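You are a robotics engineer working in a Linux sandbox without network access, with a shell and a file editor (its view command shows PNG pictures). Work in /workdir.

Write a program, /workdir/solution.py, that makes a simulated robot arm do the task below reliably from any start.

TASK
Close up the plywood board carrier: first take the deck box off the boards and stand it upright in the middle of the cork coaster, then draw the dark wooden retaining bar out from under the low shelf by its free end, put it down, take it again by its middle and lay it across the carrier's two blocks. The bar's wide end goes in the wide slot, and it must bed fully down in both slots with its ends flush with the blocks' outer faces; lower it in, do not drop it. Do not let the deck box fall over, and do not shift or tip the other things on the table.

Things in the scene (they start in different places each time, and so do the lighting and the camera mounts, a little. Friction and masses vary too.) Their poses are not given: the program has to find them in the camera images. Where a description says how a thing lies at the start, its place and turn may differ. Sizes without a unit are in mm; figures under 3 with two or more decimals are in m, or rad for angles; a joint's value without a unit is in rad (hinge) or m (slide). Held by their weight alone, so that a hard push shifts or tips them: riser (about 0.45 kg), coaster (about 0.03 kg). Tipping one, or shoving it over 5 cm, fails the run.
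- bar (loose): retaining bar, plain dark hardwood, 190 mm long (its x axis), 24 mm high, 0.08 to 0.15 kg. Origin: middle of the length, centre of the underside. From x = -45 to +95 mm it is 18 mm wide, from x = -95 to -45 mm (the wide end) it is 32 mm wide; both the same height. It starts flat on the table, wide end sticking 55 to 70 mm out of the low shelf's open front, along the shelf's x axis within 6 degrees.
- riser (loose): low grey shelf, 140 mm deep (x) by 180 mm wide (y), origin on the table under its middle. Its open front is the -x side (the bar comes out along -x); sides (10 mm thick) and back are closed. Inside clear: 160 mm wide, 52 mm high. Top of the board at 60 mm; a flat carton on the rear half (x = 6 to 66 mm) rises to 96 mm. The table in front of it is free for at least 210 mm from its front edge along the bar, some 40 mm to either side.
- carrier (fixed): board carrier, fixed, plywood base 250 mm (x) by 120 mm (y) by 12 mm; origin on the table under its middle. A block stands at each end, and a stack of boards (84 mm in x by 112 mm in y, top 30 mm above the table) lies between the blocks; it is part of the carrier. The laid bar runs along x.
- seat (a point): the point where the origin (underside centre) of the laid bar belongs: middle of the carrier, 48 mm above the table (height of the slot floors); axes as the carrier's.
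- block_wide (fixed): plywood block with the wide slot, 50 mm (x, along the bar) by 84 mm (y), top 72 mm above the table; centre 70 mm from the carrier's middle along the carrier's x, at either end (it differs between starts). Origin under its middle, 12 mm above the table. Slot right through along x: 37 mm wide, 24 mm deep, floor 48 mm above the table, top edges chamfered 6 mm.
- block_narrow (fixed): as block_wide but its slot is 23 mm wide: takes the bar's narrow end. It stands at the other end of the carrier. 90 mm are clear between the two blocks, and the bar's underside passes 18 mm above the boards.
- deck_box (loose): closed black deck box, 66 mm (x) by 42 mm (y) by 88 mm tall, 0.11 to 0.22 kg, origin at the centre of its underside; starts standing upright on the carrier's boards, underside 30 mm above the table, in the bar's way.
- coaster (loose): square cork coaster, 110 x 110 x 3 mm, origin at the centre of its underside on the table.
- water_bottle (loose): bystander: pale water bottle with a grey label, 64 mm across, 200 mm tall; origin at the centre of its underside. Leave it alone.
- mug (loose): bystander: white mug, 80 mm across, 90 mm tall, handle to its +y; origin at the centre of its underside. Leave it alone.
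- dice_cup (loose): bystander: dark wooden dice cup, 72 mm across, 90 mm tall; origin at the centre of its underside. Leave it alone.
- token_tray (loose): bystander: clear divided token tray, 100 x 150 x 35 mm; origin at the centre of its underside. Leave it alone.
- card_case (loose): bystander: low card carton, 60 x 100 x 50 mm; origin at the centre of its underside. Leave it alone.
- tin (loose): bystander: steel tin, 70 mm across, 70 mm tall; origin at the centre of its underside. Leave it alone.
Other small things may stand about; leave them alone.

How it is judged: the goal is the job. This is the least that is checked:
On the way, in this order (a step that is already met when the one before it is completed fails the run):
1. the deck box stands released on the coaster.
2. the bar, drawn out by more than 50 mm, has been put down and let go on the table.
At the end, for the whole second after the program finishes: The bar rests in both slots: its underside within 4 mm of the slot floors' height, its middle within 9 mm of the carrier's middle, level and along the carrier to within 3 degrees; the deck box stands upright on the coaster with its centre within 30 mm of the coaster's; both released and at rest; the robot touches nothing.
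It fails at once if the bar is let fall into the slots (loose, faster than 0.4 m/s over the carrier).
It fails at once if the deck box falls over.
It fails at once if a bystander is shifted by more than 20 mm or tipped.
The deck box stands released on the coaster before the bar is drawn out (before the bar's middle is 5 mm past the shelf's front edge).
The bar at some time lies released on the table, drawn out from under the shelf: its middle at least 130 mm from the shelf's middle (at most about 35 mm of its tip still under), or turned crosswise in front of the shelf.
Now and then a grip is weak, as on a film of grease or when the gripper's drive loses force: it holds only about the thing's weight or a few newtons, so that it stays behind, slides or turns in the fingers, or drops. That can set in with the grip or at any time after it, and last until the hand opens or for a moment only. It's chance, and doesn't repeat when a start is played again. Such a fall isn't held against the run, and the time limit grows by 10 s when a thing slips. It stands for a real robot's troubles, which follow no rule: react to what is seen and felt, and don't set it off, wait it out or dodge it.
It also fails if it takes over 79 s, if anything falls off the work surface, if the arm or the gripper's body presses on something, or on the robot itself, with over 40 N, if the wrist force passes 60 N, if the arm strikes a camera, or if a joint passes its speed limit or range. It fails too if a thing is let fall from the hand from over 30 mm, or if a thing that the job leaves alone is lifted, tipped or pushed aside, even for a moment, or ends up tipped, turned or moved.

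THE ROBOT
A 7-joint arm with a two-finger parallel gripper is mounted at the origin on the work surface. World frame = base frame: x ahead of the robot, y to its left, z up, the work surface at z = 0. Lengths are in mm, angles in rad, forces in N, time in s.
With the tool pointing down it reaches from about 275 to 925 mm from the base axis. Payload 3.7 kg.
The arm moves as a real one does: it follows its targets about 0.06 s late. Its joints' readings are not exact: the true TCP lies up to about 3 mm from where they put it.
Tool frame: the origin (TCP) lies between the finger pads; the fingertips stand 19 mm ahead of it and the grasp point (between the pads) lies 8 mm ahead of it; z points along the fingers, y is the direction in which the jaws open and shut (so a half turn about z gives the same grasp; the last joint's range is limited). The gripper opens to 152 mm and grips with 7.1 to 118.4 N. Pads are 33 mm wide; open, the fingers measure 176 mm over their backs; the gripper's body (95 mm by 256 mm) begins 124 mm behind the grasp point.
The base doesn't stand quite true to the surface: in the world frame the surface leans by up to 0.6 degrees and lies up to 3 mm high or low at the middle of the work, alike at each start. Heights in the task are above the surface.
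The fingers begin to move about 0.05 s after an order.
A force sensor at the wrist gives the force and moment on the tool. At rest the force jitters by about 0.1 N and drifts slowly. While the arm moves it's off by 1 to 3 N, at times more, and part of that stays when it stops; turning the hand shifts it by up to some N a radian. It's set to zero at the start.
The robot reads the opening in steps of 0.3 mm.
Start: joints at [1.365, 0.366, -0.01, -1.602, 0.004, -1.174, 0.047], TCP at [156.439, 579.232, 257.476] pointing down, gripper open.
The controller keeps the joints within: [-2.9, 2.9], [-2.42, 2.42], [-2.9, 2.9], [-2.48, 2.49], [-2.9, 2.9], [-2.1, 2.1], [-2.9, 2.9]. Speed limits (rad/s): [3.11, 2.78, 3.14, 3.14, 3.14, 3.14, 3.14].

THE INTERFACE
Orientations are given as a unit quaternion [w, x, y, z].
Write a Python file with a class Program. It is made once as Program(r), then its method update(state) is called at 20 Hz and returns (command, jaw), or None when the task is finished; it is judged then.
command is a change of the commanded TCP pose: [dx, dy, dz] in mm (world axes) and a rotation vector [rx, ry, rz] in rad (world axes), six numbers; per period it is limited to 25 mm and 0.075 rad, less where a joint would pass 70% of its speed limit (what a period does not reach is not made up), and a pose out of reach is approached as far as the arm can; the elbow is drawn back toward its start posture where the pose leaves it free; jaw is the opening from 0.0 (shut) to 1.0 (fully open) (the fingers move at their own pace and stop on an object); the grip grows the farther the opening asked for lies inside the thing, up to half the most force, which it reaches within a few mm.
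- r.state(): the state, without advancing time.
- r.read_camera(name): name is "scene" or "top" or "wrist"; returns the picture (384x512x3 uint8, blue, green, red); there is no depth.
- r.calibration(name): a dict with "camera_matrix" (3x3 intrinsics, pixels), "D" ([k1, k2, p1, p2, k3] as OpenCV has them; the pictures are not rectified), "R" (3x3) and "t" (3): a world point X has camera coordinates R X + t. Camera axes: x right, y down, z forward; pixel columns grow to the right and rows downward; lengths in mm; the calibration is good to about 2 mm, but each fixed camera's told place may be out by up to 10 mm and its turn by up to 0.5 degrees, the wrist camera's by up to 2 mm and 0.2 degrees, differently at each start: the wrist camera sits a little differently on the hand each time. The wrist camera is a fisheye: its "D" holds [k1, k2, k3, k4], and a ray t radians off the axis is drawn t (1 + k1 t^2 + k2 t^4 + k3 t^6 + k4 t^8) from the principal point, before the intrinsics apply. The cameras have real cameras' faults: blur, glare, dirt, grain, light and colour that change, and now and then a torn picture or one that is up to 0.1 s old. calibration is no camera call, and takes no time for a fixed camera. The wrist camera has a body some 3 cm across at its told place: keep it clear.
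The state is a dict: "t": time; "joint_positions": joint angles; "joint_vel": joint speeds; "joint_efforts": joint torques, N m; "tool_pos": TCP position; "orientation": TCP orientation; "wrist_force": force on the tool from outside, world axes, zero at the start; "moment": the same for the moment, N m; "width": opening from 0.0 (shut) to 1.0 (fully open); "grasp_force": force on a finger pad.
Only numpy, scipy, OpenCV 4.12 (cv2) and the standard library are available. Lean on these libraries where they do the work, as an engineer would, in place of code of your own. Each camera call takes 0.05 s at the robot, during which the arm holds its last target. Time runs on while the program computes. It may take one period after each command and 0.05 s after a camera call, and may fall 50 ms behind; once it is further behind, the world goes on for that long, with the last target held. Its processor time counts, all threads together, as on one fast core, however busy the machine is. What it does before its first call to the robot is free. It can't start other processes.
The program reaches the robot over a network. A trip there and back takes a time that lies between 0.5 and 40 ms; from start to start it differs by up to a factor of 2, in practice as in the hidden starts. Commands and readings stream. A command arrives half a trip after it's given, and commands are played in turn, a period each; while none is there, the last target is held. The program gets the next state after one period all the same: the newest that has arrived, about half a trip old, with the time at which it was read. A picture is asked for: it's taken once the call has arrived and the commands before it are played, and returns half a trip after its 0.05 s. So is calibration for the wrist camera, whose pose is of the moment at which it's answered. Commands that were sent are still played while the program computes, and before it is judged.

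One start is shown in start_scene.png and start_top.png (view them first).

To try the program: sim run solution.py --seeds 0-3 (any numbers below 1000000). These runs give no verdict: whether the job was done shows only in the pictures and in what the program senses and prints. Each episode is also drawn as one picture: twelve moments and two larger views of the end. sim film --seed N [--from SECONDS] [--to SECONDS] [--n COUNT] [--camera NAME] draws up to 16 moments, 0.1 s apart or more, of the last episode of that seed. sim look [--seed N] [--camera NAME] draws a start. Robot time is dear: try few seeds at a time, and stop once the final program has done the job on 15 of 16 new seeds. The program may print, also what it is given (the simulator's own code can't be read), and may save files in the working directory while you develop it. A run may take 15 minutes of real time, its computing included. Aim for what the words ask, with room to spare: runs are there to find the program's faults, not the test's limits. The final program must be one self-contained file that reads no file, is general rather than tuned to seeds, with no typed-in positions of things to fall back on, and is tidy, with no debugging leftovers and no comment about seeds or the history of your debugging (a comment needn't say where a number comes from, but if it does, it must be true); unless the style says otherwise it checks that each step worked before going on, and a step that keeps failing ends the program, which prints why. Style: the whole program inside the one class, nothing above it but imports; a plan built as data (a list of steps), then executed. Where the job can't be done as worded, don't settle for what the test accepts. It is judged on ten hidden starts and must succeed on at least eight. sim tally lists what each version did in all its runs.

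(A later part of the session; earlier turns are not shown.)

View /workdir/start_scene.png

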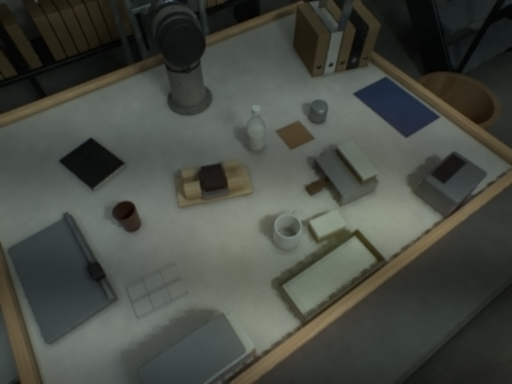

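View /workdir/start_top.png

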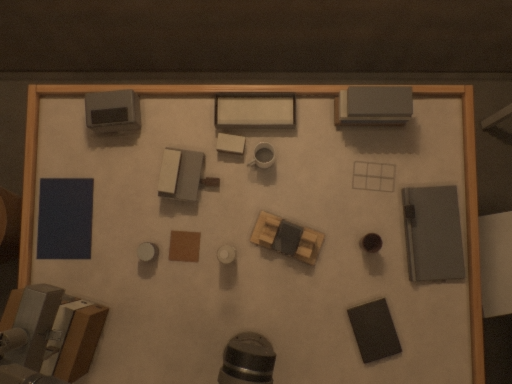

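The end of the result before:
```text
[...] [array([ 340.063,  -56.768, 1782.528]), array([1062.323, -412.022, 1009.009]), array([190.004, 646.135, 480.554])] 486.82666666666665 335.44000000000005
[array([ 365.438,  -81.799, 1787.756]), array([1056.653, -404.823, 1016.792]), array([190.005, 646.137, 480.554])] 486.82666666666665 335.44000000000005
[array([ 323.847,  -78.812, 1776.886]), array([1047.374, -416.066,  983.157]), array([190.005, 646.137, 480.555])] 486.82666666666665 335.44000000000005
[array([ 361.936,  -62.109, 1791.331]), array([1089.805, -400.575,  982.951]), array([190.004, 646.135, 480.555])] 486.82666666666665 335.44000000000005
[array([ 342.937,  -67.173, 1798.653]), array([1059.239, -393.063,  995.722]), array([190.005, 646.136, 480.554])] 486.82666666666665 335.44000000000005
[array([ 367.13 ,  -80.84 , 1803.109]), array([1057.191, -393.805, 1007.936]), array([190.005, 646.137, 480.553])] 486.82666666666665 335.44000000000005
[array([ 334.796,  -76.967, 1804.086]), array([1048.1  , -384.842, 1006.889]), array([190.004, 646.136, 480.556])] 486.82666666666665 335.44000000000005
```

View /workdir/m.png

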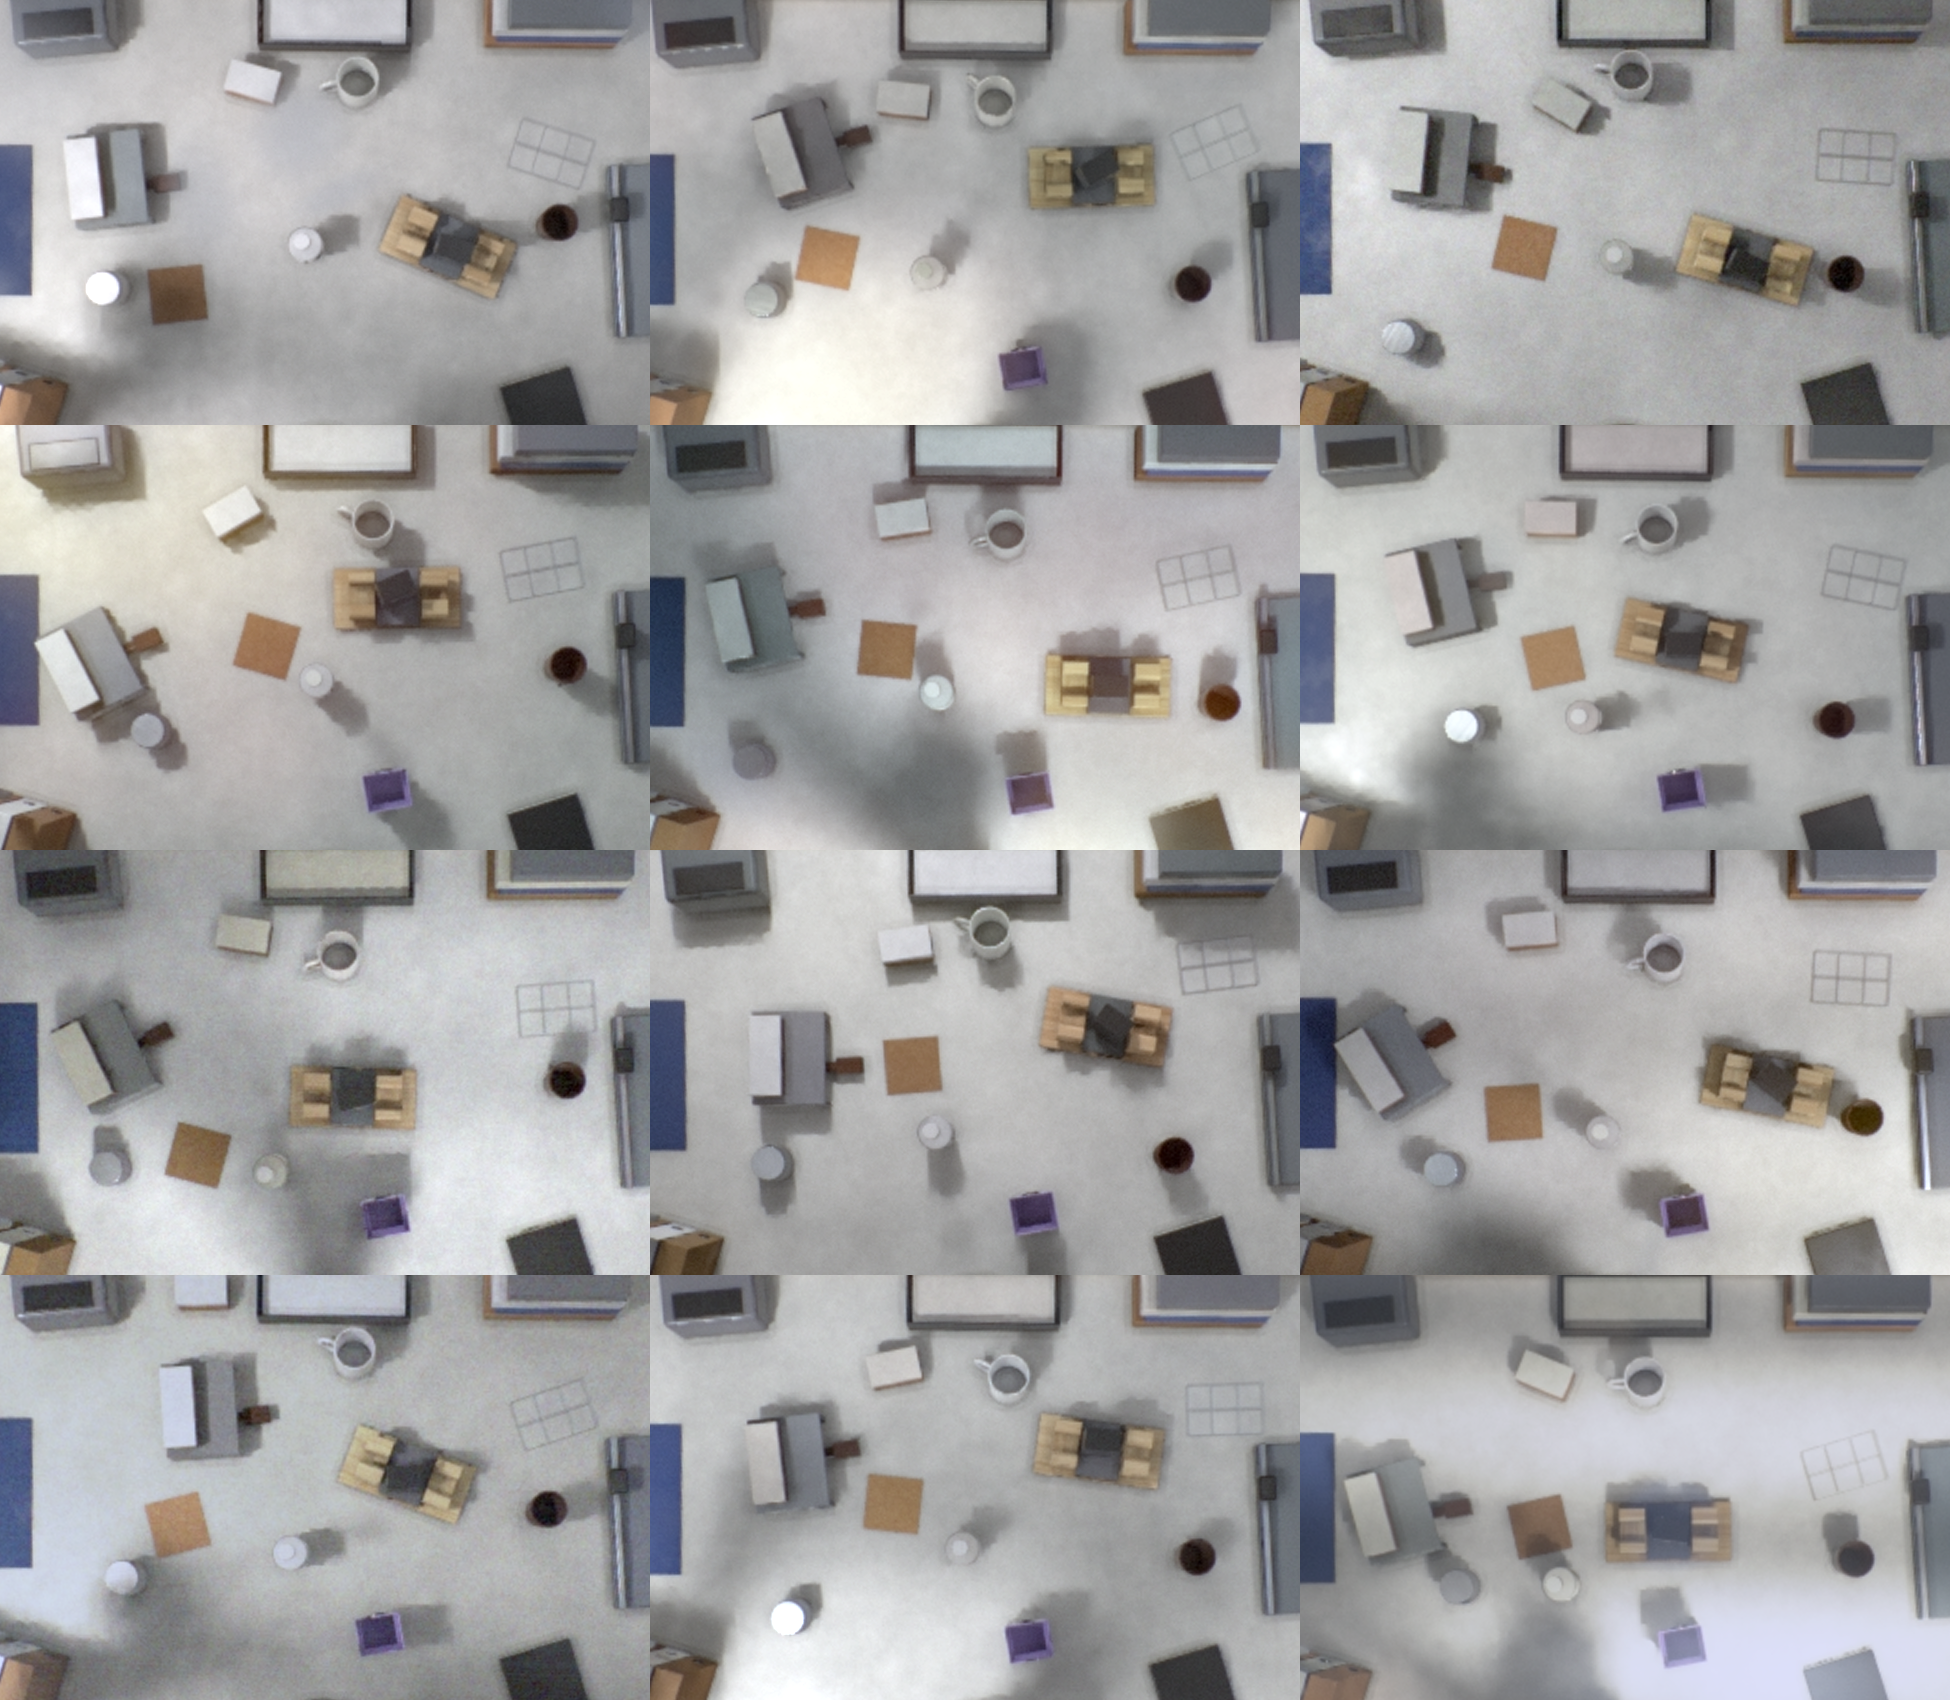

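```bash
cd /workdir; cat > v2.py <<'E'
import cv2,numpy as np,pickle,glob
o=[]
for f in sorted(glob.glob('data/p0*')):
    d=pickle.load(open(f,'rb'))
    im=np.mean(d['scene'],0)[70:260,150:400]
    im=im/np.median(im.reshape(-1,3),0)*160
    o.append(cv2.resize(np.clip(im,0,255).astype(np.uint8),None,fx=2.6,fy=2.6,interpolation=cv2.INTER_CUBIC))
cv2.imwrite('m.png',np.vstack([np.hstack(o[i:i+3]) for i in range(0,12,3)]))
E
python3 v2.py
cat > probe1.py <<'E'
import numpy as np, cv2, pickle, time, os
from scipy.spatial.transform import Rotation as Rot
class Program:
    def __init__(s,r):
        s.r=r; s.g=None; s.log=[]; s.jaw=1.0; s.d={'w':[]}
    def update(s,st):
        s.st=st
        if s.g is None:
            s.p=np.array(st['tool_pos']); q=st['orientation']; s.R=Rot.from_quat([*q[1:],q[0]]); s.g=s.run()
        s.log.append((dict(st),s.p.copy()))
        try: return next(s.g),s.jaw
        except StopIteration:
            s.d['log']=s.log
            pickle.dump(s.d,open(f'/workdir/data/p1_{time.time():.3f}.pkl','wb')); return None
    def move(s,p,yaw,T):
        R=Rot.from_euler('z',yaw)*Rot.from_euler('x',np.pi)
        dp=np.array(p)-s.p; dr=(R*s.R.inv()).as_rotvec(); n=int(T*20); u=np.linspace(0,1,n+1); u=u**3*(10-15*u+6*u*u)
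        for k in np.diff(u):
            s.p=s.p+k*dp
            yield np.r_[k*dp,k*dr]
        s.R=R
        for _ in range(6): yield np.zeros(6)
    def shot(s):
        s.d['w'].append((s.r.read_camera('wrist'),s.r.calibration('wrist'),dict(s.st),s.r.read_camera('scene')))
    def run(s):
        r=s.r
        for n in ('top','scene'):
            s.d[n]=[r.read_camera(n) for _ in range(2)]; s.d['c'+n]=r.calibration(n)
        yield from s.move(s.p+[0,0,60],1.307,0.6)
        yield from s.move([480,330,280],0.3,1.8); s.shot()
        yield from s.move([480,120,280],0.,1.1); s.shot()
        yield from s.move([500,-200,280],0.,1.4); s.shot()
        s.jaw=0.4
        yield from s.move([540,-260,190],0.,1.0); s.shot()
E
time sim run probe1.py --seeds 12-15; ls pics
```

View /workdir/m.png

```text
seed 12: ran (9.69 s)
  peaks (forces smoothed over 0.04 s; joint_speed as a share of its limit): {'wrist_N': 2.7, 'joint_speed': 0.3}
seed 13: ran (9.69 s)
  peaks (forces smoothed over 0.04 s; joint_speed as a share of its limit): {'wrist_N': 2.7, 'joint_speed': 0.3}
seed 14: ran (9.57 s)
  peaks (forces smoothed over 0.04 s; joint_speed as a share of its limit): {'wrist_N': 2.7, 'joint_speed': 0.3}
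seed 15: ran (9.52 s)
  peaks (forces smoothed over 0.04 s; joint_speed as a share of its limit): {'wrist_N': 2.7, 'joint_speed': 0.3}
seed 12 drawn, picture: /workdir/pics/film_16_12.png
seed 13 drawn, picture: /workdir/pics/film_16_13.png
seed 14 drawn, picture: /workdir/pics/film_16_14.png
seed 15 drawn, picture: /workdir/pics/film_16_15.png
4 run
film_16_12.png
film_16_13.png
film_16_14.png
film_16_15.png
look_1.png
look_2.png
look_3.png
look_4.png
look_5.png

real	0m15.855s
user	0m0.031s
sys	0m0.008s
```

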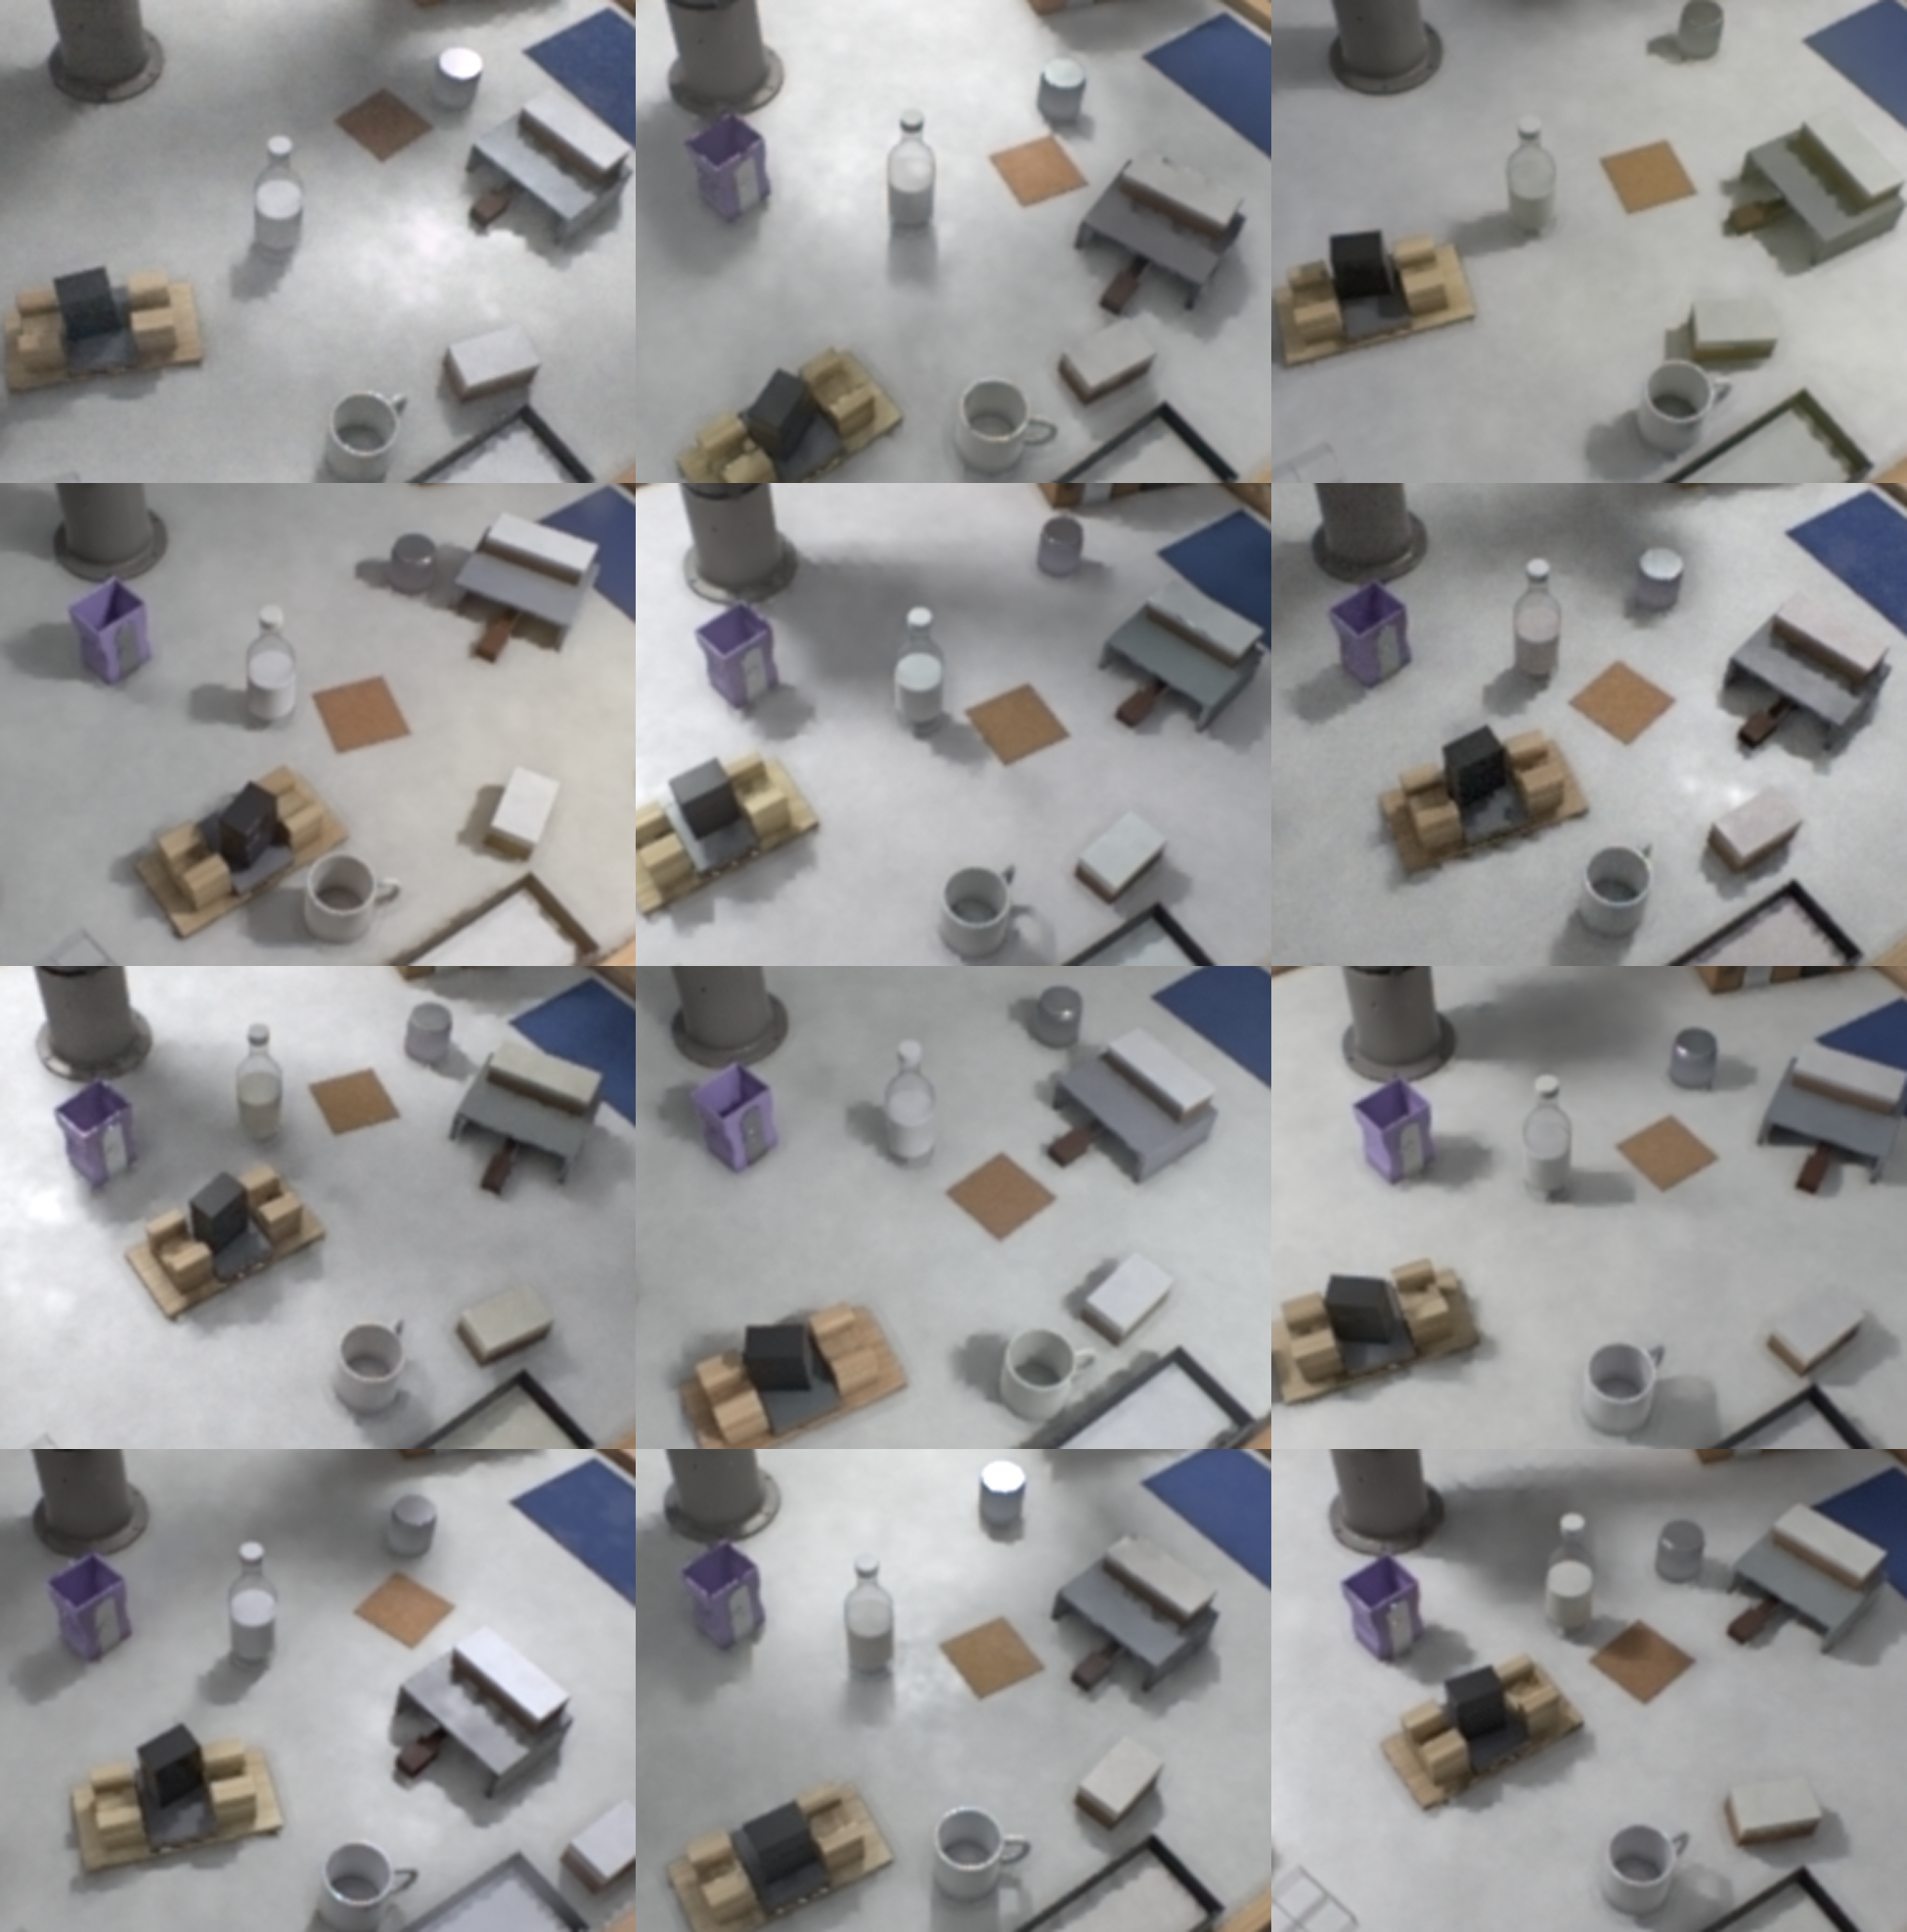

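```bash
cd /workdir; cat > v3.py <<'E'
import cv2,numpy as np,pickle,glob
np.set_printoptions(precision=2,suppress=True,linewidth=200)
o=[]
for f in sorted(glob.glob('data/p1*')):
    d=pickle.load(open(f,'rb'))
    o.append(np.hstack([w[0] for w in d['w']]))
cv2.imwrite('m.png',np.vstack(o))
for st,p in d['log'][::3]: print(round(st['t'],2),st['tool_pos']-p,st['wrist_force'],round(st['width']*152,1),st['joint_positions'])
E
python3 v3.py
```

View /workdir/m.png

View /workdir/pics/film_16_12.png

```text
0.0 [0. 0. 0.] [0. 0. 0.] 151.9 [ 1.36  0.37 -0.01 -1.6   0.   -1.17  0.05]
0.43 [ 0.01 -0.   -6.2 ] [-0.02  0.06  0.13] 151.9 [ 1.36  0.37 -0.01 -1.6   0.   -1.17  0.05]
0.58 [ -0.53  -2.32 -18.8 ] [-0.79  0.29 -2.28] 151.9 [ 1.36  0.36 -0.01 -1.59  0.   -1.2   0.05]
0.73 [ -1.07  -0.71 -13.56] [ 0.59  0.61 -0.29] 151.9 [ 1.36  0.34 -0.01 -1.54  0.   -1.26  0.05]
0.88 [-2.15  0.65 -0.8 ] [-0.23  0.01  1.71] 151.9 [ 1.36  0.33 -0.   -1.52  0.   -1.3   0.05]
1.03 [-1.13  0.4   0.88] [-0.33  0.33 -0.19] 151.9 [ 1.36  0.33 -0.   -1.51  0.   -1.3   0.05]
1.18 [-0.29  0.18  0.92] [-0.18  0.22 -0.22] 151.9 [ 1.36  0.33 -0.   -1.51  0.   -1.3   0.05]
1.33 [-1.46  1.34  1.1 ] [-0.12  0.17 -0.09] 151.9 [ 1.36  0.33 -0.   -1.51  0.   -1.3   0.05]
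1.48 [-8.7   8.18  2.24] [-0.92  1.56 -0.53] 151.9 [ 1.35  0.33 -0.   -1.51  0.   -1.3   0.05]
1.63 [-14.81  13.97   3.74] [-1.17 -0.13  1.22] 151.9 [ 1.34  0.32 -0.02 -1.53  0.   -1.29  0.07]
1.78 [-20.38  17.16   4.03] [-1.13  0.9   0.82] 151.9 [ 1.31  0.31 -0.05 -1.56  0.01 -1.28  0.09]
1.93 [-24.95  20.     4.73] [-0.71  2.23  0.72] 151.9 [ 1.26  0.29 -0.1  -1.59  0.03 -1.26  0.12]
2.08 [-27.31  21.49   5.38] [3.07 0.62 1.09] 151.9 [ 1.19  0.29 -0.15 -1.61  0.04 -1.24  0.15]
2.23 [-26.46  20.34   9.4 ] [ 1.5   1.09 -0.5 ] 151.9 [ 1.11  0.29 -0.2  -1.62  0.06 -1.23  0.17]
2.38 [-24.84  13.72   8.21] [ 2.47 -1.65 -1.42] 151.9 [ 1.03  0.3  -0.24 -1.62  0.07 -1.22  0.2 ]
2.53 [-20.24   6.96   5.51] [ 1.39 -1.16  0.28] 151.9 [ 0.96  0.33 -0.26 -1.6   0.09 -1.22  0.22]
2.68 [-12.74   0.95   4.39] [ 1.17 -0.08 -1.59] 151.9 [ 0.9   0.35 -0.27 -1.58  0.1  -1.22  0.24]
2.83 [-4.69 -3.51  3.6 ] [ 0.67  0.1  -0.36] 151.9 [ 0.86  0.36 -0.28 -1.57  0.1  -1.22  0.26]
2.98 [ 0.34 -5.    2.13] [ 0.62 -0.56 -0.13] 151.9 [ 0.84  0.37 -0.27 -1.56  0.1  -1.22  0.26]
3.13 [-1.08  0.95  0.64] [-0.16  0.36 -0.04] 151.9 [ 0.84  0.37 -0.25 -1.56  0.1  -1.22  0.27]
3.28 [-0.23  2.29 -0.17] [-0.15  0.05 -0.02] 151.9 [ 0.83  0.37 -0.24 -1.56  0.09 -1.22  0.27]
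3.61 [ 1.7   5.72 -0.35] [-0.35  0.54 -0.53] 151.9 [ 0.82  0.37 -0.23 -1.56  0.09 -1.22  0.28]
3.76 [ 1.29 18.88 -0.18] [-0.25  0.49  0.1 ] 151.9 [ 0.8   0.36 -0.22 -1.58  0.08 -1.21  0.28]
3.91 [-1.19 31.92 -0.16] [ 0.05  4.41 -1.49] 151.9 [ 0.77  0.33 -0.23 -1.62  0.08 -1.2   0.28]
4.06 [-0.52 33.87  1.03] [-0.48  3.12  1.02] 151.9 [ 0.73  0.29 -0.26 -1.67  0.08 -1.19  0.27]
4.21 [-0.15 27.79  1.71] [-0.25  1.01 -0.82] 151.9 [ 0.67  0.26 -0.29 -1.71  0.08 -1.17  0.26]
4.36 [ 0.04 15.2   1.94] [ 0.22 -0.64 -1.17] 151.9 [ 0.61  0.24 -0.32 -1.74  0.08 -1.17  0.24]
4.51 [0.25 2.89 1.51] [ 0.06 -0.45  0.23] 151.9 [ 0.58  0.24 -0.32 -1.75  0.08 -1.17  0.23]
4.66 [ 0.64 -3.22  1.15] [-0.12 -0.79 -0.13] 151.9 [ 0.57  0.23 -0.32 -1.75  0.08 -1.16  0.23]
4.81 [ 0.33 -0.38  0.67] [-0.14  0.65 -0.25] 151.9 [ 0.56  0.23 -0.3  -1.76  0.07 -1.16  0.23]
5.13 [0.17 1.65 0.76] [-0.31 -0.19  0.2 ] 151.9 [ 0.55  0.23 -0.29 -1.76  0.07 -1.16  0.24]
5.28 [-0.78 10.34  0.47] [-0.24  1.72  0.15] 151.9 [ 0.54  0.22 -0.28 -1.76  0.07 -1.16  0.23]
5.43 [-1.22 24.    0.55] [-0.77  1.12 -0.35] 151.9 [ 0.5   0.22 -0.28 -1.77  0.07 -1.16  0.19]
5.58 [-1.4  36.61  0.65] [ 0.05  1.07 -0.96] 151.9 [ 0.43  0.22 -0.29 -1.77  0.07 -1.16  0.11]
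5.73 [-3.57 38.73  1.69] [-0.55  0.29 -1.2 ] 151.9 [ 0.33  0.22 -0.31 -1.77  0.07 -1.16 -0.02]
5.88 [-5.1  36.19  2.29] [ 1.83 -0.1   1.14] 151.9 [ 0.21  0.23 -0.33 -1.76  0.08 -1.16 -0.16]
6.03 [-3.73 27.51  2.15] [-0.27 -0.73 -0.22] 151.9 [ 0.09  0.26 -0.34 -1.72  0.09 -1.17 -0.28]
6.18 [-4.27 13.39  1.87] [-0.61 -0.71  0.68] 151.9 [-0.01  0.29 -0.34 -1.69  0.1  -1.17 -0.37]
6.33 [-5.25 -0.59  2.  ] [-0.34 -2.1  -0.85] 151.9 [-0.06  0.3  -0.33 -1.67  0.1  -1.18 -0.41]
6.48 [-2.53 -2.28  1.9 ] [ 0.58 -0.38  0.27] 151.9 [-0.08  0.3  -0.32 -1.66  0.1  -1.18 -0.42]
6.63 [-0.11  1.47  0.98] [0.12 0.26 0.2 ] 151.9 [-0.09  0.31 -0.3  -1.66  0.1  -1.19 -0.42]
6.96 [1.34 1.95 0.11] [0.1  0.66 0.2 ] 151.9 [-0.1   0.31 -0.28 -1.66  0.09 -1.19 -0.41]
7.11 [-1.02  3.51  4.86] [0.11 0.69 0.03] 133.0 [-0.11  0.31 -0.28 -1.66  0.09 -1.19 -0.41]
7.26 [-3.85  7.84 15.4 ] [-1.71  0.54  1.9 ] 99.8 [-0.13  0.31 -0.26 -1.66  0.09 -1.17 -0.41]
7.41 [-5.08  7.6  18.07] [ 1.04 -0.58  1.96] 67.1 [-0.16  0.35 -0.25 -1.66  0.09 -1.13 -0.44]
7.56 [-7.06  6.94 12.87] [ 1.07 -0.51 -0.72] 61.2 [-0.2   0.4  -0.23 -1.66  0.1  -1.09 -0.46]
7.71 [-7.97  5.27  4.12] [ 0.19 -0.13 -0.77] 60.9 [-0.24  0.44 -0.21 -1.66  0.1  -1.06 -0.48]
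7.86 [-3.24  1.32 -0.71] [ 0.53 -0.52 -0.61] 60.9 [-0.26  0.46 -0.2  -1.65  0.1  -1.04 -0.49]
8.01 [-0.3   1.68 -1.6 ] [ 0.13  0.04 -0.01] 60.9 [-0.26  0.46 -0.19 -1.65  0.1  -1.04 -0.49]
8.16 [ 1.07  2.37 -2.24] [-0.31  0.44 -0.07] 60.9 [-0.27  0.46 -0.18 -1.65  0.1  -1.04 -0.48]
```

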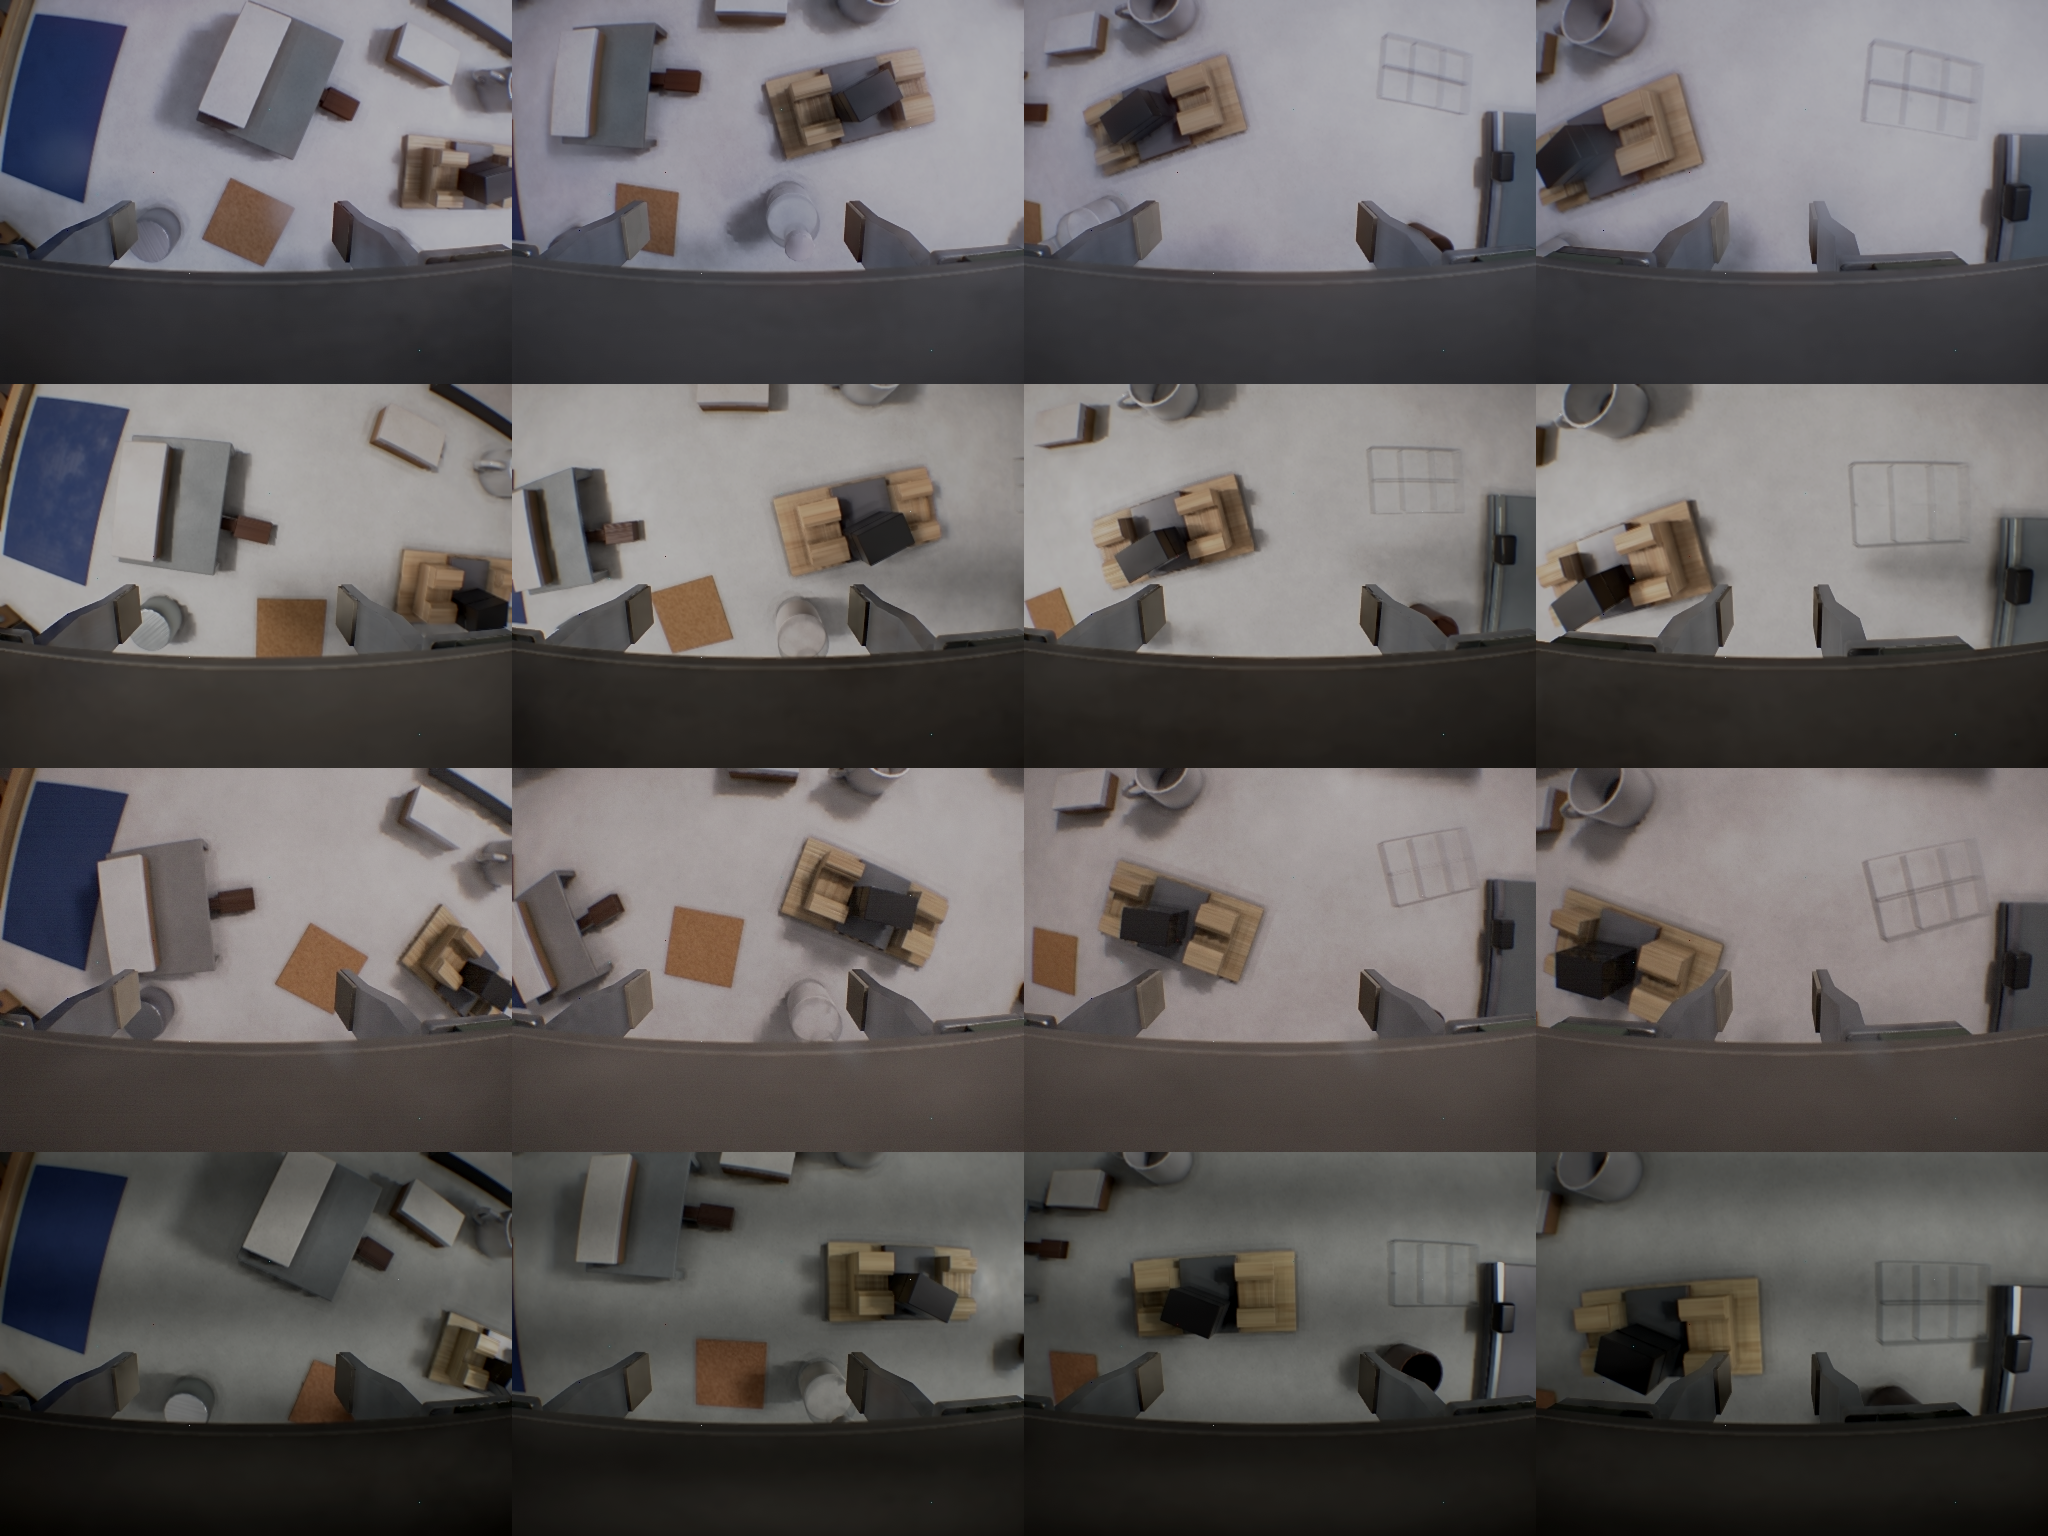

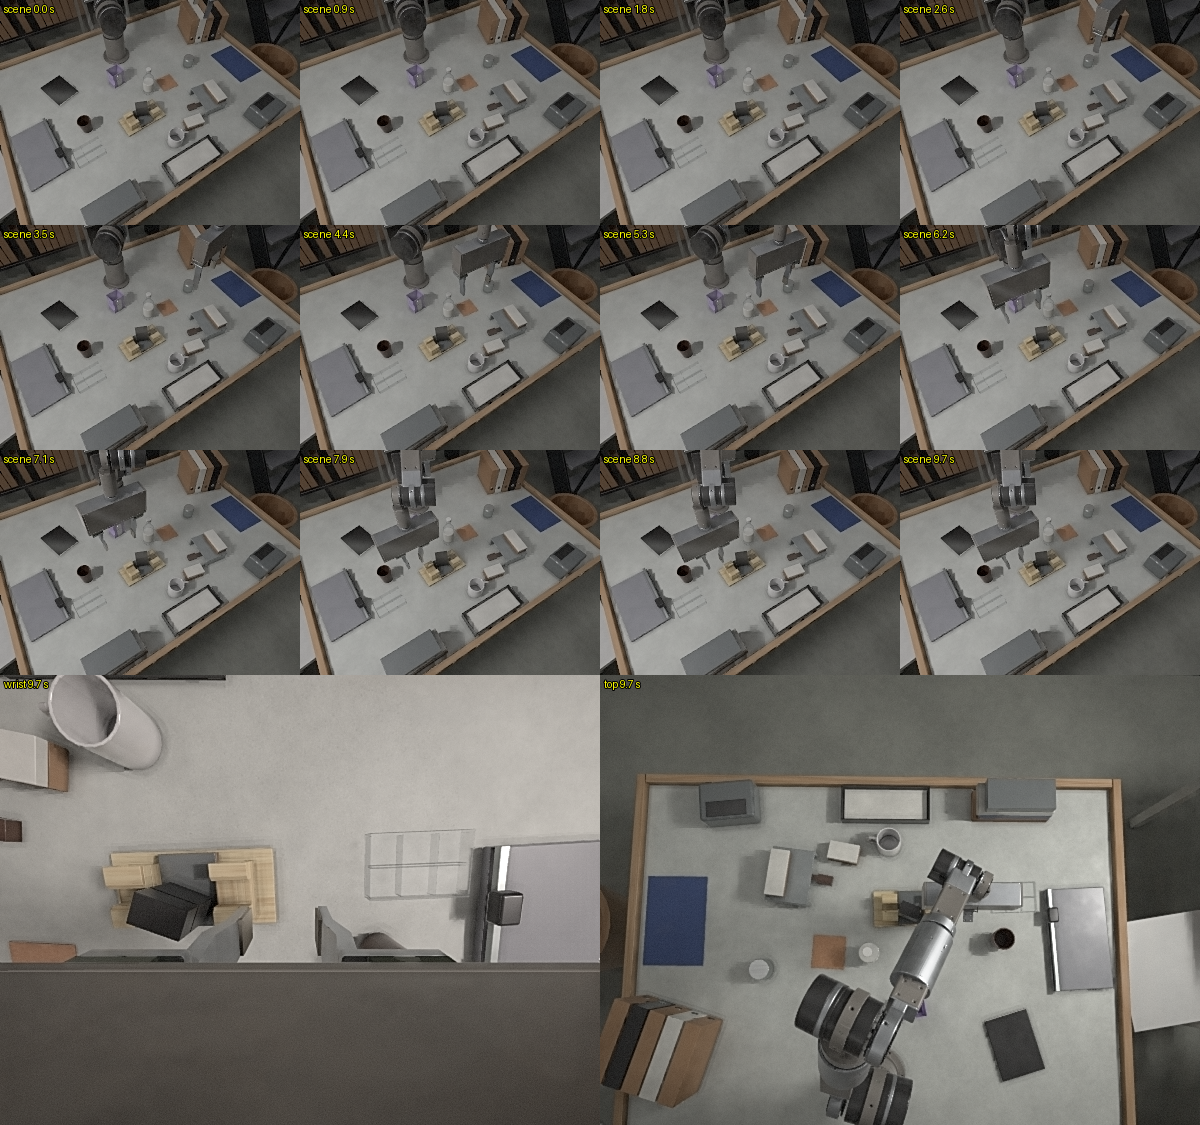

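```bash
cd /workdir; cat > v4.py <<'E'
import cv2,numpy as np,pickle,glob
from scipy.spatial.transform import Rotation as Rot
np.set_printoptions(precision=2,suppress=True,linewidth=200)
for f in sorted(glob.glob('data/p1*')):
    d=pickle.load(open(f,'rb'))
    for im,c,st,sc in d['w']:
        q=st['orientation'];R=Rot.from_quat([*q[1:],q[0]]).as_matrix()
        print(R.T@(-c['R'].T@c['t']-st['tool_pos']), Rot.from_matrix(c['R']@R).as_euler('xyz',degrees=True))
d=pickle.load(open(sorted(glob.glob('data/p1*'))[1],'rb'))
out=[]
for k in (2,3):
    im,c,st,sc=d['w'][k]
    q=st['orientation'];R=Rot.from_quat([*q[1:],q[0]]).as_matrix()
    im=cv2.resize(cv2.convertScaleAbs(im,alpha=1.4),None,fx=3,fy=3,interpolation=cv2.INTER_CUBIC)
    w=st['width']*76
    P=np.array([[x,s*(w+y),z] for x in(16.5,-16.5) for s in(1,-1) for y in (0,12) for z in(19,-3,-40,-80)]+[[47.5,y,-116] for y in range(-120,121,20)])
    uv=cv2.fisheye.projectPoints((P@R.T+st['tool_pos'])[None],cv2.Rodrigues(c['R'])[0],c['t'],c['camera_matrix'],c['D'])[0][0]
    for u in uv: cv2.circle(im,tuple(int(a) for a in (u+.5)*3),3,(0,0,255),-1)
    s=cv2.resize(cv2.convertScaleAbs(sc[0:192,60:316],alpha=1.5),None,fx=3,fy=3,interpolation=cv2.INTER_CUBIC)
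    out.append(im[:900]); out.append(np.hstack([s,s*0]))
cv2.imwrite('m.png',np.vstack([out[0][450:],out[2],out[3]]))
E
python3 v4.py
```

View /workdir/m.png

```text
[  74.18   14.86 -223.59] [  0.15  11.81 -89.95]
[  73.4    14.7  -223.93] [  0.06  11.81 -89.96]
[  74.06   15.12 -223.48] [  0.02  11.84 -90.03]
[  73.67   15.29 -224.86] [  0.15  11.75 -89.97]
[  74.27   14.81 -223.57] [  0.17  11.8  -89.94]
[  73.39   14.58 -223.98] [  0.06  11.81 -89.96]
[  74.22   15.17 -223.43] [  0.03  11.84 -90.03]
[  73.69   15.36 -224.98] [  0.17  11.74 -89.96]
[  74.15   14.84 -223.6 ] [  0.15  11.81 -89.94]
[  73.39   14.64 -223.96] [  0.06  11.81 -89.96]
[  74.1    15.16 -223.48] [  0.04  11.84 -90.02]
[  73.67   15.29 -224.82] [  0.15  11.75 -89.97]
[  74.27   14.79 -223.59] [  0.16  11.8  -89.94]
[  73.39   14.61 -223.96] [  0.06  11.81 -89.96]
[  74.21   15.15 -223.41] [  0.03  11.85 -90.03]
[  73.7    15.35 -224.98] [  0.17  11.74 -89.96]
```

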